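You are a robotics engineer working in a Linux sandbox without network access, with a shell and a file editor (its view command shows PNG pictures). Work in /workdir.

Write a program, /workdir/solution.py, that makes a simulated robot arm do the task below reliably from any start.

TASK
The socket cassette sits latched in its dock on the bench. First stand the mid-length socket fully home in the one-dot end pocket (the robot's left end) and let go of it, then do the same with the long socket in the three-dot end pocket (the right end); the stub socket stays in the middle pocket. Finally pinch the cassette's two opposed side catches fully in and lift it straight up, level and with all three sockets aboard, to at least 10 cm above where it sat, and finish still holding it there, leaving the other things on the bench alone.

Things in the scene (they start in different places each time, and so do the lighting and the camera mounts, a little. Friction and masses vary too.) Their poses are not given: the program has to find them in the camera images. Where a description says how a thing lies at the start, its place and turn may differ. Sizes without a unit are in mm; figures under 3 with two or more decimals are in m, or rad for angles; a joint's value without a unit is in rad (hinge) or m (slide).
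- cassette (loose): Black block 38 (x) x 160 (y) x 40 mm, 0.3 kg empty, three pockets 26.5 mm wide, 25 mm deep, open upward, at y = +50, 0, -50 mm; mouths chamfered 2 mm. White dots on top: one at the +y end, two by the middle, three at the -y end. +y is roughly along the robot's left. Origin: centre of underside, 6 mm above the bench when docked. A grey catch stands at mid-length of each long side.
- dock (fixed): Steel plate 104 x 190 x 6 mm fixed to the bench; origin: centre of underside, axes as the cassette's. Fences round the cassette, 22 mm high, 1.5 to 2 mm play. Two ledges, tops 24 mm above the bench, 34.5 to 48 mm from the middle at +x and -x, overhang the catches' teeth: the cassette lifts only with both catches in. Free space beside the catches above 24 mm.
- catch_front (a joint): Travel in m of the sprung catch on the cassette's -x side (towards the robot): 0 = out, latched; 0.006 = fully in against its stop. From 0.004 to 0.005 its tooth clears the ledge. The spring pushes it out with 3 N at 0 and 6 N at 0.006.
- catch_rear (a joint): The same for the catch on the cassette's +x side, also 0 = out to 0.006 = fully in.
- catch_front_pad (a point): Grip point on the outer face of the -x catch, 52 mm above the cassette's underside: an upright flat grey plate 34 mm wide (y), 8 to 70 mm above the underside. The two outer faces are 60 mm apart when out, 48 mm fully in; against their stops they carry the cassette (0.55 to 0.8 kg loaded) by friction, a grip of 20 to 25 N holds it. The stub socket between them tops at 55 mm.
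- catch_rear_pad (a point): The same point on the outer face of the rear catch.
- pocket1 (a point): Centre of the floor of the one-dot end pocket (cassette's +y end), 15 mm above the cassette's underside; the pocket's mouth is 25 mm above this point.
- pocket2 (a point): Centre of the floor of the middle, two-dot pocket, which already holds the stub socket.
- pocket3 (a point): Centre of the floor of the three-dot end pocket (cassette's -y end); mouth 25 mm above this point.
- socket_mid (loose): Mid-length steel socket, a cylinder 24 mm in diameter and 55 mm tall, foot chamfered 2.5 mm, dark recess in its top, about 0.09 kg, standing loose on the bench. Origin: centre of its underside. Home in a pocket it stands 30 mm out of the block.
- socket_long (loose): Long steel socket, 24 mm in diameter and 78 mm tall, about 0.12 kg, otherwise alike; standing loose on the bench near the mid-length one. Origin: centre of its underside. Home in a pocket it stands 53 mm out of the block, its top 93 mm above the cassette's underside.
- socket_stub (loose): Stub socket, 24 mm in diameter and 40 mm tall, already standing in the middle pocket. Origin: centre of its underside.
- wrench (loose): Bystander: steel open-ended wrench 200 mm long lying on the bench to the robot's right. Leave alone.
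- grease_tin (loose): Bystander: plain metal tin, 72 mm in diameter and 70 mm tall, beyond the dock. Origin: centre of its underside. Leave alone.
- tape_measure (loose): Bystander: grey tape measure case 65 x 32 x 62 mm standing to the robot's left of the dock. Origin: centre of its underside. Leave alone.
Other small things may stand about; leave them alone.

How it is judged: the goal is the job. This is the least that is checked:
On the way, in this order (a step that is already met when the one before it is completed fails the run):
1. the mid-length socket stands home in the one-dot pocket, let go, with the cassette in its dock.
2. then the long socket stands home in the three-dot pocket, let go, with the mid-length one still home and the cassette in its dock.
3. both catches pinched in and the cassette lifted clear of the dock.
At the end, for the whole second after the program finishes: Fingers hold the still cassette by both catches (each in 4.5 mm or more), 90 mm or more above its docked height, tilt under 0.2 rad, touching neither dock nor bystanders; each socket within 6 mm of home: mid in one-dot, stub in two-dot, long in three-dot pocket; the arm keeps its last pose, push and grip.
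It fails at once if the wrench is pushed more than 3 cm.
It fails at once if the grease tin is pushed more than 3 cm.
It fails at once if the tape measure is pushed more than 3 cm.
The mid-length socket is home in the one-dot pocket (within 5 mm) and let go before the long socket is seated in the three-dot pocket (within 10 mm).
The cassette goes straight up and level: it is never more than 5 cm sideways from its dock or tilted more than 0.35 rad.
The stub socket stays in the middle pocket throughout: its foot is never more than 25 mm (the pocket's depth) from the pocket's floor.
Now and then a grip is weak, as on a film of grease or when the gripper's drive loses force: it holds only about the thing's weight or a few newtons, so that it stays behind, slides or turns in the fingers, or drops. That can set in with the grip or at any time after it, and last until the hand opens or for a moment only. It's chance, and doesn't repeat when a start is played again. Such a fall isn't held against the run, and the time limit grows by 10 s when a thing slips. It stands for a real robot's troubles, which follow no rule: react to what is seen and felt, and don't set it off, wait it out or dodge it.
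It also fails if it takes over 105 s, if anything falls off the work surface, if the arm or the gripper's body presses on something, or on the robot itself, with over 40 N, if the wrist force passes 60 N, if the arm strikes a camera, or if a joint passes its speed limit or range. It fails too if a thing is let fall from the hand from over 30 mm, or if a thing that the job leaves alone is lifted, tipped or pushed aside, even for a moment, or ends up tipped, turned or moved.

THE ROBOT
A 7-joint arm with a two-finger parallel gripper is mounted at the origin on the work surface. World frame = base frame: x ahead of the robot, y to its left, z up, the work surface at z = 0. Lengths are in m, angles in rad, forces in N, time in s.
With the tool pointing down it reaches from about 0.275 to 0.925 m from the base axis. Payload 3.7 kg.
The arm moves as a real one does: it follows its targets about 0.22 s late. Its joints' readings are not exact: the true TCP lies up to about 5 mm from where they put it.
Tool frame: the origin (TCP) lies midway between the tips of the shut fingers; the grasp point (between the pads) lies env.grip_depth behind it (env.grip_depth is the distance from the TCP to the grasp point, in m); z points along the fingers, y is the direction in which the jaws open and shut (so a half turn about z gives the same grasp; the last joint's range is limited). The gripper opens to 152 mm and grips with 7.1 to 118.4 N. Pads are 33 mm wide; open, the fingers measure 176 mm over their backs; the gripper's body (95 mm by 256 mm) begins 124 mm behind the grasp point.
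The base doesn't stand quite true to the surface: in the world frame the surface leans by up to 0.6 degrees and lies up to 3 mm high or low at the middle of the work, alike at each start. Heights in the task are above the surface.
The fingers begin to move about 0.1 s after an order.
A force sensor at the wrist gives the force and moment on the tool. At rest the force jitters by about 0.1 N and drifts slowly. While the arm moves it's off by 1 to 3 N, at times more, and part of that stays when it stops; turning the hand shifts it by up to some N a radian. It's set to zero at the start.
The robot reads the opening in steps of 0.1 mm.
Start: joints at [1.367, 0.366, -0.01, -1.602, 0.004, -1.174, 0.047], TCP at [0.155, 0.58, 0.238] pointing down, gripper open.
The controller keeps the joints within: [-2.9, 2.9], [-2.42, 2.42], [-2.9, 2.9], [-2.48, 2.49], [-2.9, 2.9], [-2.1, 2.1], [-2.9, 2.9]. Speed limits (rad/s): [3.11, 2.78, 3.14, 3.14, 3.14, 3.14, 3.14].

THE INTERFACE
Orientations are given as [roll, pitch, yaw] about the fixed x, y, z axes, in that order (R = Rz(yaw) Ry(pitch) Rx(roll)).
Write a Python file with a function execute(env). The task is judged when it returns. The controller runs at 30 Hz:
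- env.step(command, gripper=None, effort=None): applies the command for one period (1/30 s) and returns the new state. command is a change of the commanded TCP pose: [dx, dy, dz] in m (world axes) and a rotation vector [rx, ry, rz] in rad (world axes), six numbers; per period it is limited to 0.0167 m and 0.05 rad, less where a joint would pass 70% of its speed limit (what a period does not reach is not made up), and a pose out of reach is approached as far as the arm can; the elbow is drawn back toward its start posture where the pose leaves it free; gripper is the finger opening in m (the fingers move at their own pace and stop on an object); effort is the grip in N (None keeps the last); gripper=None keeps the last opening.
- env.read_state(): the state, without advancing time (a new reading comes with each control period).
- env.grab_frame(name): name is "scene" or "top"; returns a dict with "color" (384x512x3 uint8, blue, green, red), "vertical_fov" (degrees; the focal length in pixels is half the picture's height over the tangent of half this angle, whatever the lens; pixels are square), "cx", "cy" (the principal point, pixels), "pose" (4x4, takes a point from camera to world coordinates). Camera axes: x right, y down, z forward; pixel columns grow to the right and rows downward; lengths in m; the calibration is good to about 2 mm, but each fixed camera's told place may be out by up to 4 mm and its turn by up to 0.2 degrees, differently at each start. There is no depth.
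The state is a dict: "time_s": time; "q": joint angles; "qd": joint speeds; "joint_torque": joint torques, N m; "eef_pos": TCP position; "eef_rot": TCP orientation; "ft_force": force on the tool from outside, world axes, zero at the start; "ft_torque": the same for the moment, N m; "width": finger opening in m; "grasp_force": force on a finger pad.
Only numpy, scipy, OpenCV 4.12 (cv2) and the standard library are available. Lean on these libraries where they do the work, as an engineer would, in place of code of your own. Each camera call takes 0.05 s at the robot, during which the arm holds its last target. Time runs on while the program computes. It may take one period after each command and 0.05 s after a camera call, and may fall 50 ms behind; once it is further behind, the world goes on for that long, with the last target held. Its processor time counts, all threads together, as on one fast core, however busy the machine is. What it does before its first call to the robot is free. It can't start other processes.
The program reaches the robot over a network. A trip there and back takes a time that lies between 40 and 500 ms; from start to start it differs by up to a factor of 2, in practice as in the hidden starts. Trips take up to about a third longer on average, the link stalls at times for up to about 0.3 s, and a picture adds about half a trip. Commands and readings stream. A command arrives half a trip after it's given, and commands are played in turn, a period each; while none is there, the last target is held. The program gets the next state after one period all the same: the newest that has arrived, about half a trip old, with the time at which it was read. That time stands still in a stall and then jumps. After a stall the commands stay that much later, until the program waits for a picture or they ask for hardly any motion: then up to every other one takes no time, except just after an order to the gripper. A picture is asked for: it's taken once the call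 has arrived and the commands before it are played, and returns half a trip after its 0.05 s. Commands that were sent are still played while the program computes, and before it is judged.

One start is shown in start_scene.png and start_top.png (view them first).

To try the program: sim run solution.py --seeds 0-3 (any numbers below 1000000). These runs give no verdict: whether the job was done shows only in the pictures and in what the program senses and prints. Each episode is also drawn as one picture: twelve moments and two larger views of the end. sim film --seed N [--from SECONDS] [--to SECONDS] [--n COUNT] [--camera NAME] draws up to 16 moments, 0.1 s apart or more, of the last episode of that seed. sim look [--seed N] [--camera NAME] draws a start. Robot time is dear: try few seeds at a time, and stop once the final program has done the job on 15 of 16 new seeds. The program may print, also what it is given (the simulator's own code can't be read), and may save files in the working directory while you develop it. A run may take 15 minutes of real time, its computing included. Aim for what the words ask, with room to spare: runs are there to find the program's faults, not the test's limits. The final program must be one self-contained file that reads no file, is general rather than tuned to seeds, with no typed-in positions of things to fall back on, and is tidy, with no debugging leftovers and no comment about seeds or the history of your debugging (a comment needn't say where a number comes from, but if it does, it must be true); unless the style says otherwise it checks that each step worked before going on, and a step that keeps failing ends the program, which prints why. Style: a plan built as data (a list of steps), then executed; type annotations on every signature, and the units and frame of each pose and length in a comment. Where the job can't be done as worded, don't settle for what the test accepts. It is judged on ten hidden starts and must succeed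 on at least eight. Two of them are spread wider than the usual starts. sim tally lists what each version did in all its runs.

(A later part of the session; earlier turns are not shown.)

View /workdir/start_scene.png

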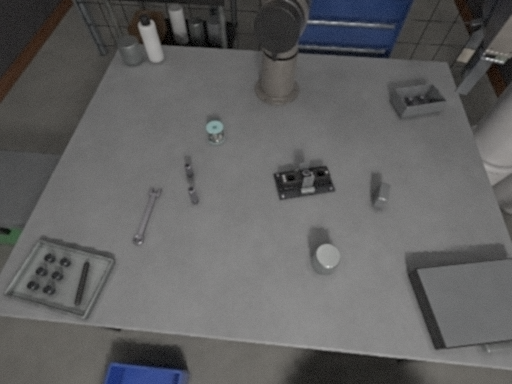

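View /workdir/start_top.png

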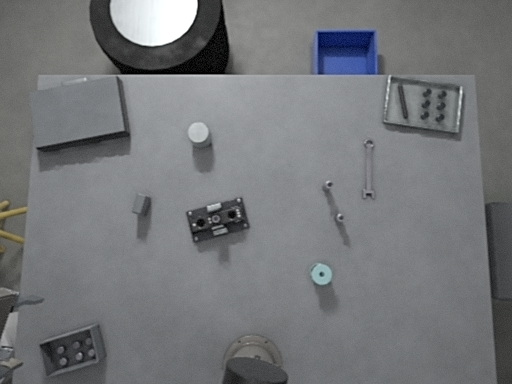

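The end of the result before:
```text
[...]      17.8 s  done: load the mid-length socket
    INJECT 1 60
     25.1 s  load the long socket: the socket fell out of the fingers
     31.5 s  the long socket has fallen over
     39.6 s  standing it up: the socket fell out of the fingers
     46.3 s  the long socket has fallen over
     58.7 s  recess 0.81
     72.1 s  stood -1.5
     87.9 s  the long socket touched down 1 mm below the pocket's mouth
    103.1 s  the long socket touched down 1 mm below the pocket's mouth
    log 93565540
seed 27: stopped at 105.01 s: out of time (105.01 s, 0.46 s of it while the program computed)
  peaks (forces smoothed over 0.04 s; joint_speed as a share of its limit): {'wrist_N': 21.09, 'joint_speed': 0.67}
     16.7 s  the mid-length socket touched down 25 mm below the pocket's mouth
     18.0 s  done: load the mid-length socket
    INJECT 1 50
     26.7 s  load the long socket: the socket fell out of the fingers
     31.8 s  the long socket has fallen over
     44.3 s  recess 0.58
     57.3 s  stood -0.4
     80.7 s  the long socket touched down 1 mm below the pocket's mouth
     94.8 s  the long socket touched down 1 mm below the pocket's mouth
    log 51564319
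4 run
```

```bash
cd /workdir; cat > pq.py <<'E'
import pickle,numpy as np,sys
D=pickle.load(open(f'logs/{sys.argv[1]}.pkl','rb'));L=D['log'];np.set_printoptions(linewidth=200,suppress=True,precision=2)
t0,t1,k=map(float,sys.argv[2:5]);p0=L[0,4:7]-L[0,1:4]
for r in L[::int(k)]:
  if t0<r[0]<t1:print('%.1f'%r[0],((r[1:4]+p0)*1e3).round(),((r[4:7]-r[1:4]-p0)*1e3).round(),r[7:10].round(),round(r[13]*1e3),r[15:18],r[18:])
E
python3 pq.py 85727247 16 62 15;echo; python3 pq.py 51564319 31 70 15
```

```text
17.0 [198. 519. 227.] [-42.  59.  11.] [-1.  0. -0.] 56 [-3.14 -0.    1.31] [ 1.14  0.32  0.3  -1.67 -0.1  -1.17  0.15]
17.5 [299. 380. 202.] [-83. 115.  20.] [ 1.  0. -1.] 60 [-3.14  0.    1.29] [ 1.07  0.25  0.18 -1.8  -0.05 -1.09 -0.03]
18.0 [399. 241. 176.] [-82. 117.  21.] [ 0. -1.  1.] 60 [-3.14  0.    1.25] [ 0.89  0.2   0.02 -1.94 -0.   -1.   -0.34]
18.5 [499. 102. 151.] [-84. 116.  23.] [-0.  1.  1.] 60 [-3.14 -0.    1.21] [ 0.64  0.23 -0.11 -1.97  0.03 -0.94 -0.69]
19.0 [590. -26. 128.] [-81. 110.  21.] [ 1.  1. -1.] 60 [-3.14  0.    1.16] [ 0.34  0.35 -0.16 -1.88  0.07 -0.92 -1.01]
19.5 [602. -42. 105.] [-9.  9. 24.] [ 1. -1.  0.] 60 [3.14 0.   1.12] [ 0.1   0.48 -0.14 -1.72  0.08 -0.94 -1.19]
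20.0 [602. -42.  40.] [ 3.  2. 53.] [ 2. -1.  1.] 60 [ 3.14 -0.01  1.12] [ 0.06  0.53 -0.11 -1.73  0.08 -0.88 -1.2 ]
20.5 [602. -42.  22.] [ 0.  0. 16.] [ 0. -0. -0.] 60 [-3.14 -0.    1.12] [ 0.04  0.6  -0.09 -1.78  0.08 -0.77 -1.2 ]
21.0 [602. -42.   6.] [ 0.  0. 12.] [ 1. -0. -0.] 60 [ 3.14 -0.    1.12] [ 0.04  0.62 -0.08 -1.79  0.07 -0.73 -1.2 ]
21.5 [602. -42.   6.] [0. 0. 1.] [ 0. -0.  0.] 60 [ 3.14 -0.    1.12] [ 0.03  0.64 -0.07 -1.8   0.07 -0.71 -1.19]
22.0 [602. -42.   6.] [-0.  0.  0.] [-0. -0.  0.] 53 [-3.14 -0.    1.12] [ 0.02  0.64 -0.06 -1.8   0.06 -0.71 -1.19]
22.5 [602. -42.   6.] [-0.  0. -1.] [ 0. -1. -0.] 28 [-3.14 -0.    1.12] [ 0.02  0.64 -0.06 -1.8   0.06 -0.71 -1.18]
23.0 [602. -42.   8.] [-0.  0. -2.] [-3.  1. 17.] 24 [-3.14  0.    1.12] [ 0.02  0.64 -0.05 -1.8   0.05 -0.71 -1.18]
23.5 [602. -42.  65.] [ -0.   0. -53.] [ 1. -0. -2.] 24 [-3.14 -0.    1.12] [ 0.02  0.62 -0.05 -1.8   0.05 -0.72 -1.18]
24.0 [601. -43. 100.] [  1.   2. -21.] [ 0. -1.  0.] 24 [ 3.14 -0.    1.12] [ 0.02  0.53 -0.05 -1.76  0.04 -0.85 -1.17]
24.5 [578. -73. 100.] [23. 27.  1.] [ 1. -0. -2.] 24 [3.14 0.   1.05] [ 0.02  0.51 -0.06 -1.75  0.04 -0.89 -1.11]
25.0 [ 548. -111.  100.] [28. 27.  3.] [ 1. -0. -0.] 24 [3.14 0.   0.62] [ 0.03  0.5  -0.16 -1.77  0.1  -0.88 -0.8 ]
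25.5 [ 522. -144.  100.] [24. 23.  3.] [ 1. -1. -0.] 24 [3.14 0.   0.12] [ 0.03  0.5  -0.27 -1.8   0.16 -0.87 -0.43]
26.0 [ 519. -148.  100.] [6. 3. 3.] [ 1.  1. -0.] 24 [ 3.14 -0.   -0.24] [ 0.03  0.49 -0.33 -1.83  0.2  -0.85 -0.16]
26.5 [ 519. -148.  100.] [ 2. -6.  1.] [ 0. -1.  0.] 24 [-3.14 -0.26 -0.29] [ 0.05  0.36 -0.33 -2.08  0.23 -0.47 -0.15]
27.0 [ 519. -148.  100.] [ 6. -7.  7.] [-1. -1.  0.] 24 [ 3.14 -0.64 -0.3 ] [-0.02  0.28 -0.18 -2.46  0.13  0.22 -0.01]
27.5 [ 519. -148.  100.] [ 9. -1.  7.] [ 0. -0. -1.] 24 [ 3.13 -0.67 -0.29] [ 0.1   0.32 -0.3  -2.48 -0.    0.3   0.14]
28.0 [ 519. -148.  100.] [9. 0. 5.] [-0. -0. -1.] 24 [ 3.13 -0.66 -0.28] [ 0.11  0.33 -0.3  -2.48 -0.    0.31  0.14]
28.5 [ 519. -148.  100.] [9. 0. 5.] [-0. -1. -1.] 24 [ 3.13 -0.66 -0.28] [ 0.11  0.33 -0.3  -2.48 -0.    0.31  0.14]
29.6 [ 519. -148.   93.] [ 9.  0. 12.] [-0. -1. -1.] 24 [ 3.13 -0.66 -0.28] [ 0.11  0.33 -0.3  -2.48 -0.    0.31  0.14]
30.1 [ 519. -148.   44.] [-12.   4.  30.] [-1. -1. -2.] 24 [ 3.12 -0.48 -0.27] [ 0.02  0.33 -0.22 -2.4  -0.04  0.05  0.16]
30.6 [ 519. -148.   22.] [-7.  1. 12.] [-0. -1. -1.] 24 [ 3.12 -0.05 -0.27] [-0.19  0.47 -0.01 -2.03 -0.04 -0.59  0.1 ]
31.1 [ 519. -148.    8.] [ 4.  2. 15.] [ 1. -1. -0.] 24 [ 3.13  0.04 -0.28] [-0.21  0.54  0.01 -1.92 -0.02 -0.71  0.09]
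31.6 [ 519. -148.    8.] [ 7. -0.  5.] [-0. -1. -1.] 24 [ 3.13  0.04 -0.28] [-0.21  0.56  0.   -1.92 -0.01 -0.7   0.08]
32.1 [ 519. -148.    8.] [8. 0. 5.] [-0. -0. -1.] 24 [ 3.13  0.04 -0.28] [-0.2   0.57 -0.01 -1.92 -0.01 -0.7   0.07]
32.6 [ 519. -148.    8.] [8. 1. 5.] [-0. -0. -1.] 24 [ 3.13  0.04 -0.28] [-0.2   0.57 -0.02 -1.92  0.   -0.7   0.07]
33.1 [ 519. -148.    8.] [8. 0. 5.] [-0. -0. -1.] 24 [ 3.13  0.04 -0.28] [-0.19  0.57 -0.02 -1.91  0.01 -0.7   0.06]
33.6 [ 519. -148.    8.] [8. 0. 5.] [-0. -1.  0.] 41 [ 3.13  0.04 -0.28] [-0.19  0.57 -0.03 -1.91  0.01 -0.7   0.06]
34.1 [ 519. -148.   30.] [  8.   0. -17.] [ 0. -0. -0.] 44 [ 3.13  0.04 -0.28] [-0.18  0.57 -0.03 -1.91  0.01 -0.7   0.05]
34.6 [ 519. -148.   31.] [8. 1. 5.] [-1. -0. -1.] 44 [ 3.13  0.05 -0.28] [-0.18  0.54 -0.04 -1.89  0.02 -0.76  0.05]
35.1 [ 519. -148.   31.] [12.  5. 11.] [-1. -1.  0.] 44 [ 3.13  0.37 -0.28] [-0.23  0.73  0.03 -1.56 -0.   -1.23  0.06]
35.6 [ 519. -148.   25.] [11.  5. 13.] [ 0. -1. -0.] 44 [ 3.13  0.73 -0.27] [-0.28  0.99  0.11 -1.2  -0.04 -1.69  0.1 ]
36.1 [ 519. -148.   17.] [ 7.  1. 12.] [-0. -1.  0.] 44 [ 3.13  0.77 -0.28] [-0.29  1.03  0.13 -1.17 -0.06 -1.72  0.1 ]
36.6 [ 519. -148.   17.] [8. 0. 5.] [-0. -0.  0.] 44 [ 3.13  0.77 -0.28] [-0.3   1.04  0.13 -1.17 -0.06 -1.71  0.11]
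37.1 [ 519. -148.   17.] [9. 0. 5.] [-0. -0.  0.] 44 [ 3.13  0.77 -0.28] [-0.3   1.04  0.13 -1.17 -0.06 -1.71  0.11]
37.6 [ 519. -148.   17.] [9. 0. 4.] [-0. -1.  0.] 44 [ 3.13  0.77 -0.28] [-0.3   1.04  0.14 -1.17 -0.06 -1.71  0.11]
38.1 [ 519. -148.   17.] [8. 1. 4.] [-0. -1. -0.] 44 [ 3.13  0.77 -0.28] [-0.3   1.04  0.14 -1.17 -0.06 -1.71  0.11]
38.6 [ 519. -148.   17.] [8. 1. 4.] [-0. -0.  0.] 37 [ 3.13  0.77 -0.28] [-0.3   1.04  0.14 -1.17 -0.06 -1.71  0.11]
39.1 [ 519. -148.   17.] [8. 1. 4.] [-0. -1.  1.] 22 [ 3.13  0.77 -0.28] [-0.3   1.04  0.14 -1.17 -0.06 -1.71  0.11]
39.6 [ 519. -148.   49.] [  8.   1. -27.] [-0. -1.  3.] 22 [ 3.13  0.77 -0.28] [-0.3   1.04  0.14 -1.18 -0.07 -1.71  0.11]
40.1 [ 519. -148.   64.] [ 5. -1. -4.] [-1. -1.  0.] 22 [ 3.12  0.77 -0.28] [-0.3   0.99  0.14 -1.18 -0.07 -1.76  0.11]
40.6 [ 519. -148.   64.] [10. -1.  3.] [ 0. -1. -1.] 22 [ 3.13  0.62 -0.28] [-0.3   0.87  0.12 -1.31 -0.05 -1.58  0.1 ]
41.1 [ 519. -148.   64.] [12. -2.  5.] [-0. -1. -0.] 22 [ 3.13  0.13 -0.28] [-0.23  0.54  0.01 -1.78 -0.01 -0.95  0.07]
41.6 [ 519. -148.   64.] [14. -1.  4.] [0. 0. 0.] 22 [ 3.13 -0.36 -0.28] [-0.09  0.36 -0.12 -2.24  0.01 -0.19  0.08]
42.1 [ 519. -148.   53.] [ 28. -10.  20.] [-0. -0. -2.] 22 [ 3.12 -0.69 -0.31] [ 0.28  0.55 -0.51 -2.47 -0.2   0.5   0.44]
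42.6 [ 519. -148.   45.] [39. -4. 18.] [ 0. -0. -1.] 22 [ 3.12 -0.72 -0.3 ] [ 0.36  0.67 -0.61 -2.48 -0.27  0.64  0.57]
43.1 [ 519. -148.   45.] [39. -3. 13.] [ 0. -1. -0.] 22 [ 3.12 -0.72 -0.29] [ 0.39  0.72 -0.66 -2.48 -0.31  0.68  0.63]
43.6 [ 519. -148.   45.] [39. -3. 12.] [-0. -0. -1.] 22 [ 3.11 -0.71 -0.28] [ 0.4   0.72 -0.66 -2.48 -0.31  0.68  0.63]
44.1 [ 519. -148.   45.] [39. -3. 12.] [-0. -1. -0.] 22 [ 3.11 -0.71 -0.28] [ 0.4   0.72 -0.66 -2.48 -0.31  0.68  0.63]
44.6 [ 519. -148.   43.] [39. -3. 14.] [-0. -1. -1.] 22 [ 3.11 -0.71 -0.28] [ 0.4   0.72 -0.66 -2.48 -0.31  0.68  0.63]
45.1 [ 519. -148.   38.] [39. -3. 16.] [ 0. -1. -1.] 22 [ 3.11 -0.71 -0.28] [ 0.41  0.76 -0.69 -2.48 -0.34  0.71  0.67]
45.6 [ 519. -148.   33.] [40. -2. 17.] [-0. -1. -1.] 22 [ 3.11 -0.71 -0.28] [ 0.41  0.77 -0.69 -2.48 -0.34  0.72  0.68]
46.1 [ 519. -148.   28.] [40. -4. 16.] [ 0. -0. -0.] 22 [ 3.11 -0.71 -0.29] [ 0.44  0.83 -0.74 -2.48 -0.38  0.77  0.75]
46.6 [ 519. -148.   23.] [42. -3. 17.] [ 0. -1. -0.] 22 [ 3.12 -0.71 -0.29] [ 0.44  0.85 -0.75 -2.48 -0.38  0.79  0.76]
47.1 [ 519. -148.   18.] [42. -3. 17.] [ 0. -1. -0.] 22 [ 3.11 -0.71 -0.28] [ 0.46  0.91 -0.79 -2.48 -0.41  0.84  0.82]
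47.6 [ 519. -148.   17.] [43. -5. 15.] [-1.  3. 18.] 22 [ 3.12 -0.72 -0.29] [ 0.48  0.96 -0.83 -2.48 -0.43  0.89  0.87]
48.1 [ 519. -148.   33.] [42. -4. -4.] [ 0. -1. -0.] 50 [ 3.11 -0.71 -0.28] [ 0.48  0.97 -0.84 -2.48 -0.44  0.89  0.88]
48.6 [ 519. -148.  105.] [ 35.  -1. -49.] [ 1. -1.  0.] 50 [ 3.1  -0.7  -0.27] [ 0.47  0.8  -0.78 -2.48 -0.43  0.73  0.78]
49.1 [ 519. -148.  125.] [ 15.  -1. -13.] [-0. -2.  1.] 50 [ 3.1  -0.68 -0.28] [ 0.47  0.5  -0.71 -2.46 -0.37  0.41  0.62]
49.6 [ 519. -148.  125.] [ 12.  -1. -10.] [-0. -0.  0.] 56 [ 3.1  -0.56 -0.3 ] [ 0.3   0.34 -0.49 -2.37 -0.33  0.09  0.52]
50.1 [ 519. -148.  125.] [19. -5.  2.] [ 1. -0.  1.] 56 [ 3.09 -0.14 -0.34] [-0.19  0.33  0.03 -1.99 -0.13 -0.7   0.28]
50.6 [ 519. -148.   88.] [22. -1. 41.] [-1. -0.  1.] 56 [ 3.09  0.13 -0.37] [-0.26  0.48  0.08 -1.72 -0.07 -1.08  0.23]
51.1 [ 519. -148.   59.] [41. -7. 33.] [-0. -1. -2.] 56 [ 3.11  0.12 -0.38] [-0.26  0.54  0.07 -1.71 -0.06 -1.01  0.22]
51.6 [ 519. -148.   38.] [40. -4. 27.] [ 0. -0.  1.] 56 [ 3.11  0.12 -0.38] [-0.24  0.57  0.05 -1.73 -0.05 -0.96  0.21]
52.1 [ 519. -148.   38.] [39. -4. 12.] [ 0. -1. -0.] 56 [ 3.11  0.12 -0.38] [-0.23  0.59  0.04 -1.74 -0.04 -0.94  0.21]
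52.6 [ 519. -148.   38.] [38. -4. 11.] [ 0. -1. -0.] 56 [ 3.11  0.12 -0.38] [-0.22  0.6   0.03 -1.74 -0.04 -0.93  0.2 ]
53.1 [ 519. -148.   38.] [37. -3. 11.] [ 0. -0.  0.] 56 [ 3.11  0.12 -0.38] [-0.22  0.6   0.02 -1.74 -0.03 -0.93  0.2 ]
53.6 [ 519. -148.   38.] [40. -4. 12.] [-0. -0. -0.] 56 [ 3.11  0.12 -0.38] [-0.22  0.6   0.02 -1.73 -0.03 -0.93  0.19]
54.1 [ 519. -148.   38.] [40. -4. 12.] [-0. -0. -0.] 50 [ 3.11  0.12 -0.38] [-0.21  0.6   0.01 -1.73 -0.03 -0.93  0.19]
54.6 [ 519. -148.   38.] [40. -4. 12.] [-0. -0.  0.] 26 [ 3.11  0.12 -0.38] [-0.21  0.6   0.01 -1.73 -0.02 -0.93  0.19]
55.1 [ 519. -148.   43.] [40. -4.  7.] [-0. -1. -0.] 23 [ 3.11  0.12 -0.38] [-0.21  0.6   0.   -1.73 -0.02 -0.93  0.19]
55.6 [ 519. -148.  105.] [ 37.  -3. -47.] [ 0.  0. -2.] 23 [ 3.1   0.13 -0.38] [-0.2   0.59  0.   -1.72 -0.02 -0.96  0.18]
56.1 [ 519. -147.  149.] [ 40.  -5. -17.] [-1. -1. -1.] 23 [ 3.11  0.12 -0.38] [-0.2   0.51  0.   -1.66 -0.02 -1.1   0.18]
56.6 [521. -78. 149.] [ 38. -68.  12.] [-0. -3. -1.] 23 [ 3.11  0.12 -0.38] [-0.19  0.48  0.   -1.64 -0.02 -1.15  0.19]
57.1 [524.  20. 149.] [ 37. -82.  13.] [-1. -2. -0.] 23 [ 3.11  0.12 -0.38] [-0.07  0.46  0.02 -1.67 -0.   -1.15  0.32]
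57.6 [526. 116. 149.] [ 36. -79.  12.] [ 1. -0. -1.] 23 [ 3.1   0.12 -0.38] [ 0.07  0.45  0.04 -1.67  0.01 -1.15  0.48]
58.1 [527. 136. 138.] [ 39. -15.  25.] [ 0.  0. -2.] 23 [ 3.11  0.12 -0.37] [ 0.19  0.46  0.07 -1.65  0.01 -1.15  0.61]
58.6 [527. 136. 108.] [43. -1. 33.] [ 1. -1. -1.] 23 [ 3.11  0.12 -0.37] [ 0.21  0.49  0.06 -1.65  0.02 -1.11  0.63]
59.1 [527. 136. 108.] [40. -4. 12.] [ 0. -0. -1.] 23 [ 3.11  0.12 -0.38] [ 0.22  0.51  0.05 -1.67  0.02 -1.07  0.63]
59.6 [527. 136. 108.] [39. -4. 12.] [-0. -1. -1.] 23 [ 3.11  0.12 -0.38] [ 0.22  0.51  0.04 -1.67  0.02 -1.07  0.62]
60.1 [527. 136. 108.] [39. -4. 11.] [ 0. -0. -1.] 23 [ 3.11  0.12 -0.38] [ 0.22  0.51  0.04 -1.67  0.03 -1.07  0.62]
60.6 [527. 136. 108.] [38. -4. 11.] [ 0. -0. -1.] 23 [ 3.11  0.12 -0.38] [ 0.23  0.51  0.04 -1.67  0.03 -1.07  0.62]
61.8 [548. 140. 114.] [24. -7.  7.] [ 0. -0. -1.] 23 [ 3.11  0.12 -0.38] [ 0.23  0.52  0.03 -1.66  0.03 -1.08  0.62]

32.2 [173. 550. 232.] [-18.  29.   6.] [-0. -0. -0.] 36 [ 3.14 -0.    1.31] [ 1.16  0.32  0.27 -1.66 -0.09 -1.17  0.14]
32.7 [262. 412. 207.] [-80. 121.  20.] [-0.  1. -1.] 60 [-3.14  0.    1.22] [ 1.15  0.28  0.18 -1.74 -0.06 -1.12  0.13]
33.2 [354. 268. 181.] [-84. 131.  24.] [ 0. -2.  1.] 60 [3.14 0.   0.95] [ 1.04  0.2   0.01 -1.92 -0.   -1.02  0.09]
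33.7 [446. 124. 154.] [-109.  174.   33.] [-0. -1. -1.] 60 [-3.14 -0.    0.74] [ 0.89  0.18 -0.12 -1.99  0.03 -0.96  0.02]
34.2 [533. -11. 129.] [-113.  170.   33.] [-3. -1.  1.] 60 [-3.14 -0.    0.46] [ 0.63  0.24 -0.25 -2.    0.08 -0.91 -0.11]
34.7 [547. -34. 109.] [-36.  50.  28.] [ 0. -2.  1.] 60 [-3.14 -0.    0.17] [ 0.32  0.39 -0.29 -1.88  0.14 -0.89 -0.21]
35.2 [547. -34.  42.] [-1.  2. 77.] [-0. -0.  1.] 60 [-3.14 -0.    0.07] [ 0.19  0.46 -0.27 -1.82  0.15 -0.88 -0.22]
35.7 [547. -34.  23.] [ 1.  0. 32.] [-0.  0. -0.] 60 [ 3.14 -0.    0.07] [ 0.15  0.53 -0.21 -1.88  0.16 -0.75 -0.22]
36.2 [547. -34.   6.] [ 1.  2. 22.] [-0.  1. -0.] 60 [-3.14 -0.    0.07] [ 0.13  0.56 -0.18 -1.9   0.16 -0.69 -0.22]
36.7 [547. -34.   6.] [-0.  1.  3.] [-0. -1. -0.] 60 [-3.14 -0.    0.07] [ 0.11  0.59 -0.16 -1.92  0.14 -0.65 -0.21]
37.2 [547. -34.   6.] [-0.  0. -0.] [-0. -0.  0.] 60 [3.14 0.   0.07] [ 0.1   0.59 -0.14 -1.92  0.13 -0.64 -0.19]
37.7 [547. -34.   6.] [-1.  0. -2.] [-1. -0. -1.] 49 [3.14 0.   0.07] [ 0.09  0.59 -0.13 -1.93  0.12 -0.64 -0.18]
38.2 [547. -34.   6.] [0. 1. 1.] [-1.  0.  0.] 25 [ 3.14 -0.    0.07] [ 0.08  0.58 -0.12 -1.93  0.11 -0.64 -0.18]
38.7 [547. -34.  31.] [  0.   0. -24.] [-1. -0. -1.] 24 [ 3.14 -0.    0.07] [ 0.07  0.58 -0.11 -1.93  0.1  -0.64 -0.17]
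39.2 [547. -34.  96.] [ -4.   0. -76.] [-2. -1. -3.] 24 [-3.14  0.    0.07] [ 0.07  0.56 -0.1  -1.93  0.09 -0.66 -0.16]
39.7 [528. -75. 100.] [ 20.  41. -14.] [-0. -1. -2.] 24 [-3.14 -0.    0.07] [ 0.07  0.46 -0.11 -1.88  0.07 -0.8  -0.14]
40.2 [ 476. -188.  100.] [ 63. 131.   3.] [1. 1. 0.] 24 [ 3.14 -0.    0.02] [ 0.05  0.43 -0.12 -1.88  0.06 -0.83 -0.13]
40.7 [ 425. -300.  100.] [ 62. 134.   2.] [ 1.  1. -2.] 24 [ 3.14  0.   -0.24] [-0.12  0.41 -0.2  -1.93  0.11 -0.81 -0.13]
41.2 [ 373. -413.  100.] [ 60. 136.   4.] [ 0.  1. -1.] 24 [ 3.14 -0.01 -0.5 ] [-0.32  0.42 -0.25 -1.92  0.14 -0.81 -0.14]
41.7 [ 351. -462.  100.] [31. 72.  4.] [-1. -0. -1.] 24 [ 3.14 -0.01 -0.76] [-0.53  0.47 -0.28 -1.84  0.17 -0.84 -0.14]
42.2 [ 351. -462.  100.] [-3.  3.  3.] [-3.  1. -1.] 24 [ 3.14 -0.01 -0.92] [-0.67  0.52 -0.27 -1.77  0.17 -0.87 -0.1 ]
42.7 [ 351. -462.  100.] [-1. -6. -3.] [-2. -1. -1.] 24 [-3.14 -0.3  -0.93] [-0.66  0.39 -0.26 -2.04  0.21 -0.42 -0.14]
43.2 [ 351. -462.  100.] [-0. -2. -1.] [-1.  1. -2.] 24 [-3.14 -0.67 -0.93] [-0.85  0.3   0.03 -2.44  0.25  0.28 -0.16]
44.6 [ 351. -462.   89.] [ 0.  0. 12.] [-1.  0. -1.] 24 [ 3.14 -0.7  -0.92] [-0.83  0.31  0.01 -2.47  0.19  0.35 -0.1 ]
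45.1 [ 351. -462.   40.] [-2.  3. 36.] [-2. -1. -0.] 24 [ 3.14 -0.49 -0.92] [-0.75  0.35 -0.11 -2.29  0.19 -0.01 -0.12]
45.6 [ 351. -462.   22.] [-1.  3. 11.] [-0. -0. -2.] 24 [ 3.14 -0.07 -0.92] [-0.76  0.55 -0.14 -1.91  0.11 -0.62 -0.05]
46.1 [ 351. -462.   11.] [-1.  2. 10.] [-1.  1. -2.] 24 [ 3.14  0.   -0.92] [-0.79  0.59 -0.11 -1.85  0.09 -0.71 -0.03]
46.6 [ 351. -462.   11.] [ 2. -2.  2.] [-1. -0. -1.] 24 [-3.14 -0.   -0.92] [-0.8   0.61 -0.1  -1.85  0.09 -0.69 -0.03]
47.1 [ 351. -462.   11.] [ 0.  1. -1.] [-1.  0. -0.] 43 [ 3.14 -0.   -0.92] [-0.8   0.61 -0.09 -1.85  0.08 -0.68 -0.02]
47.6 [ 351. -462.   34.] [ -0.   1. -21.] [-1. -1. -1.] 44 [ 3.14 -0.   -0.92] [-0.81  0.6  -0.08 -1.86  0.07 -0.69 -0.01]
48.1 [ 351. -462.   34.] [1. 0. 5.] [-1.  1.  1.] 44 [-3.14  0.02 -0.92] [-0.82  0.57 -0.07 -1.82  0.06 -0.78 -0.  ]
48.6 [ 351. -462.   34.] [ 2. -1.  6.] [-1.  0.  0.] 44 [ 3.14  0.42 -0.92] [-0.89  0.81  0.02 -1.41  0.   -1.34  0.04]
49.1 [ 351. -462.   26.] [ 1. -1. 11.] [-1. -0. -0.] 44 [-3.14  0.71 -0.92] [-0.93  1.03  0.1  -1.1  -0.04 -1.72  0.08]
49.6 [ 351. -462.   20.] [-0.  1.  6.] [-1.  1. -0.] 44 [ 3.14  0.73 -0.92] [-0.94  1.05  0.12 -1.09 -0.05 -1.74  0.09]
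50.1 [ 351. -462.   20.] [ 1. -0.  1.] [-1.  0.  0.] 44 [ 3.14  0.73 -0.92] [-0.94  1.06  0.13 -1.09 -0.06 -1.73  0.09]
50.6 [ 351. -462.   20.] [0. 0. 0.] [-1.  0.  0.] 33 [ 3.14  0.73 -0.92] [-0.95  1.06  0.13 -1.09 -0.06 -1.73  0.1 ]
51.1 [ 351. -462.   20.] [ 0.  1. -0.] [ 0. -1.  9.] 23 [ 3.14  0.73 -0.92] [-0.95  1.06  0.14 -1.09 -0.06 -1.73  0.1 ]
51.6 [ 351. -462.   66.] [  0.   1. -46.] [-2.  1.  4.] 23 [ 3.14  0.73 -0.92] [-0.95  1.06  0.14 -1.09 -0.07 -1.73  0.1 ]
52.1 [ 351. -462.   78.] [-2.  1. -8.] [-1.  1. -0.] 23 [ 3.14  0.73 -0.92] [-0.95  1.    0.15 -1.09 -0.07 -1.79  0.1 ]
52.6 [ 351. -462.   78.] [ 1. -2. -1.] [-0. -0. -2.] 23 [-3.14  0.56 -0.92] [-0.95  0.87  0.12 -1.25 -0.05 -1.59  0.09]
53.1 [ 351. -462.   78.] [ 2. -4.  2.] [-1. -1. -2.] 23 [-3.14  0.08 -0.93] [-0.89  0.54  0.02 -1.74 -0.   -0.94  0.06]
53.6 [ 351. -462.   78.] [ 4. -4.  1.] [-1.  0. -2.] 23 [-3.14 -0.41 -0.93] [-0.78  0.36 -0.09 -2.21  0.05 -0.16  0.03]
54.1 [ 351. -462.   66.] [ -8. -20.   4.] [-0. -1. -2.] 23 [-3.13 -0.73 -0.98] [-0.45  0.6  -0.51 -2.47 -0.26  0.61  0.48]
54.6 [ 351. -462.   59.] [ -5. -20.  -3.] [ 1. -0. -1.] 23 [-3.13 -0.75 -0.98] [-0.22  0.96 -0.91 -2.47 -0.53  0.97  0.92]
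55.1 [ 351. -462.   59.] [ -6. -17.  -9.] [-1.  0. -2.] 23 [ 3.14 -0.74 -0.96] [-0.19  1.05 -0.97 -2.48 -0.57  1.04  0.99]
55.6 [ 351. -462.   59.] [ -6. -16. -10.] [-1. -0. -2.] 23 [ 3.14 -0.74 -0.95] [-0.18  1.06 -0.98 -2.48 -0.57  1.05  0.99]
56.1 [ 351. -462.   59.] [ -6. -16. -10.] [-1. -0. -1.] 23 [ 3.14 -0.74 -0.95] [-0.18  1.06 -0.98 -2.48 -0.57  1.05  0.99]
56.6 [ 351. -462.   57.] [ -6. -16.  -8.] [-1. -0. -1.] 23 [ 3.14 -0.74 -0.95] [-0.18  1.06 -0.98 -2.48 -0.57  1.05  0.99]
57.1 [ 351. -462.   52.] [ -5. -15.  -5.] [-2. -1. -1.] 23 [ 3.14 -0.74 -0.94] [-0.18  1.07 -0.98 -2.48 -0.57  1.05  0.99]
57.6 [ 351. -462.   50.] [ -5. -18.  -8.] [-3.  3. -6.] 25 [ 3.14 -0.74 -0.95] [-0.18  1.11 -0.99 -2.48 -0.56  1.09  1.01]
58.1 [ 351. -462.   73.] [ -6. -18. -33.] [-1. -0. -0.] 50 [ 3.14 -0.74 -0.95] [-0.18  1.11 -0.99 -2.48 -0.56  1.09  1.01]
58.6 [ 351. -462.  125.] [-16. -15. -54.] [-1. -1. -1.] 50 [ 3.13 -0.73 -0.96] [-0.18  0.93 -0.96 -2.48 -0.59  0.91  0.95]
59.1 [ 351. -462.  125.] [-22.   2. -25.] [ 0.  1. -1.] 56 [ 3.13 -0.7  -0.95] [-0.21  0.64 -0.83 -2.48 -0.57  0.62  0.8 ]
59.6 [ 351. -462.  125.] [-13.  12. -29.] [-0. -1.  0.] 56 [-3.12 -0.51 -0.8 ] [-0.53  0.43 -0.6  -2.37 -1.28  0.38  1.13]
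60.1 [ 351. -462.  125.] [ -4.   4. -21.] [-1.  0. -0.] 56 [ 3.13 -0.31 -0.56] [-0.53  0.5  -0.75 -2.11 -2.14  0.6   1.71]
60.6 [ 351. -462.   96.] [-9. -0.  8.] [-0.  0. -0.] 56 [ 3.09 -0.05 -0.32] [-0.41  0.67 -0.9  -1.86 -2.45  0.87  1.83]
61.1 [ 351. -462.   76.] [ -2. -17.  13.] [-1. -1. -0.] 56 [ 3.06 -0.04 -0.29] [-0.41  0.72 -0.91 -1.84 -2.41  0.86  1.78]
61.6 [ 351. -462.   64.] [ -2. -14.   1.] [-1. -0. -0.] 56 [ 3.07 -0.04 -0.29] [-0.41  0.76 -0.9  -1.86 -2.35  0.83  1.73]
62.1 [ 351. -462.   64.] [ -2. -14. -12.] [-0.  0. -0.] 56 [ 3.07 -0.04 -0.29] [-0.41  0.78 -0.9  -1.87 -2.31  0.81  1.7 ]
62.6 [ 351. -462.   64.] [ -4. -16. -11.] [-1.  0. -0.] 56 [ 3.06 -0.04 -0.3 ] [-0.41  0.79 -0.92 -1.87 -2.3   0.82  1.69]
63.1 [ 351. -462.   64.] [ -3. -15. -11.] [-1.  0. -0.] 56 [ 3.07 -0.04 -0.29] [-0.4   0.79 -0.92 -1.87 -2.29  0.82  1.69]
63.6 [ 351. -462.   64.] [ -3. -15. -11.] [-1. -0.  0.] 56 [ 3.07 -0.04 -0.29] [-0.4   0.79 -0.93 -1.87 -2.29  0.83  1.68]
64.1 [ 351. -462.   64.] [ -3. -14. -11.] [-1. -0. -0.] 45 [ 3.07 -0.04 -0.29] [-0.4   0.8  -0.93 -1.87 -2.28  0.83  1.68]
64.6 [ 351. -462.   64.] [ -3. -15. -11.] [-0.  0.  1.] 24 [ 3.07 -0.04 -0.3 ] [-0.39  0.8  -0.94 -1.87 -2.28  0.83  1.68]
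65.1 [ 351. -462.   88.] [ -3. -15. -35.] [-1. -0.  1.] 24 [ 3.07 -0.04 -0.3 ] [-0.39  0.8  -0.94 -1.87 -2.28  0.83  1.68]
65.6 [ 351. -462.  147.] [ -5. -12. -75.] [-0.  0. -2.] 24 [ 3.07 -0.03 -0.3 ] [-0.38  0.79 -0.97 -1.85 -2.31  0.88  1.7 ]
66.1 [ 360. -420.  149.] [-12. -57. -15.] [-1. -1. -1.] 24 [ 3.06 -0.04 -0.29] [-0.34  0.73 -1.05 -1.79 -2.38  0.98  1.76]
66.6 [ 381. -323.  149.] [ -21. -108.  -10.] [-0. -1. -2.] 24 [ 3.07 -0.04 -0.29] [-0.23  0.7  -1.08 -1.84 -2.4   0.97  1.82]
67.1 [ 402. -227.  149.] [ -21. -109.   -9.] [-0. -1. -2.] 24 [ 3.07 -0.04 -0.29] [ 0.01  0.66 -1.15 -1.95 -2.41  0.93  1.95]
67.6 [ 423. -130.  149.] [ -21. -110.  -10.] [-1.  0. -2.] 24 [ 3.07 -0.04 -0.29] [ 0.27  0.65 -1.22 -2.02 -2.41  0.92  2.12]
68.1 [444. -33. 149.] [ -21. -112.   -6.] [-1. -1. -0.] 24 [ 3.07 -0.05 -0.29] [ 0.54  0.65 -1.27 -2.05 -2.41  0.93  2.32]
68.6 [454.  15. 148.] [-18. -63.  -8.] [-2. -0. -2.] 24 [ 3.07 -0.04 -0.29] [ 0.76  0.68 -1.3  -2.05 -2.4   0.96  2.53]
69.1 [454.  15. 111.] [ -5. -16.  26.] [-2.  0. -2.] 24 [ 3.07 -0.04 -0.3 ] [ 0.85  0.71 -1.29 -2.02 -2.39  0.98  2.64]
69.6 [454.  15. 110.] [ -3. -14.  -8.] [-0.  0. -2.] 24 [ 3.07 -0.04 -0.29] [ 0.81  0.72 -1.2  -2.06 -2.35  0.9   2.62]
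```

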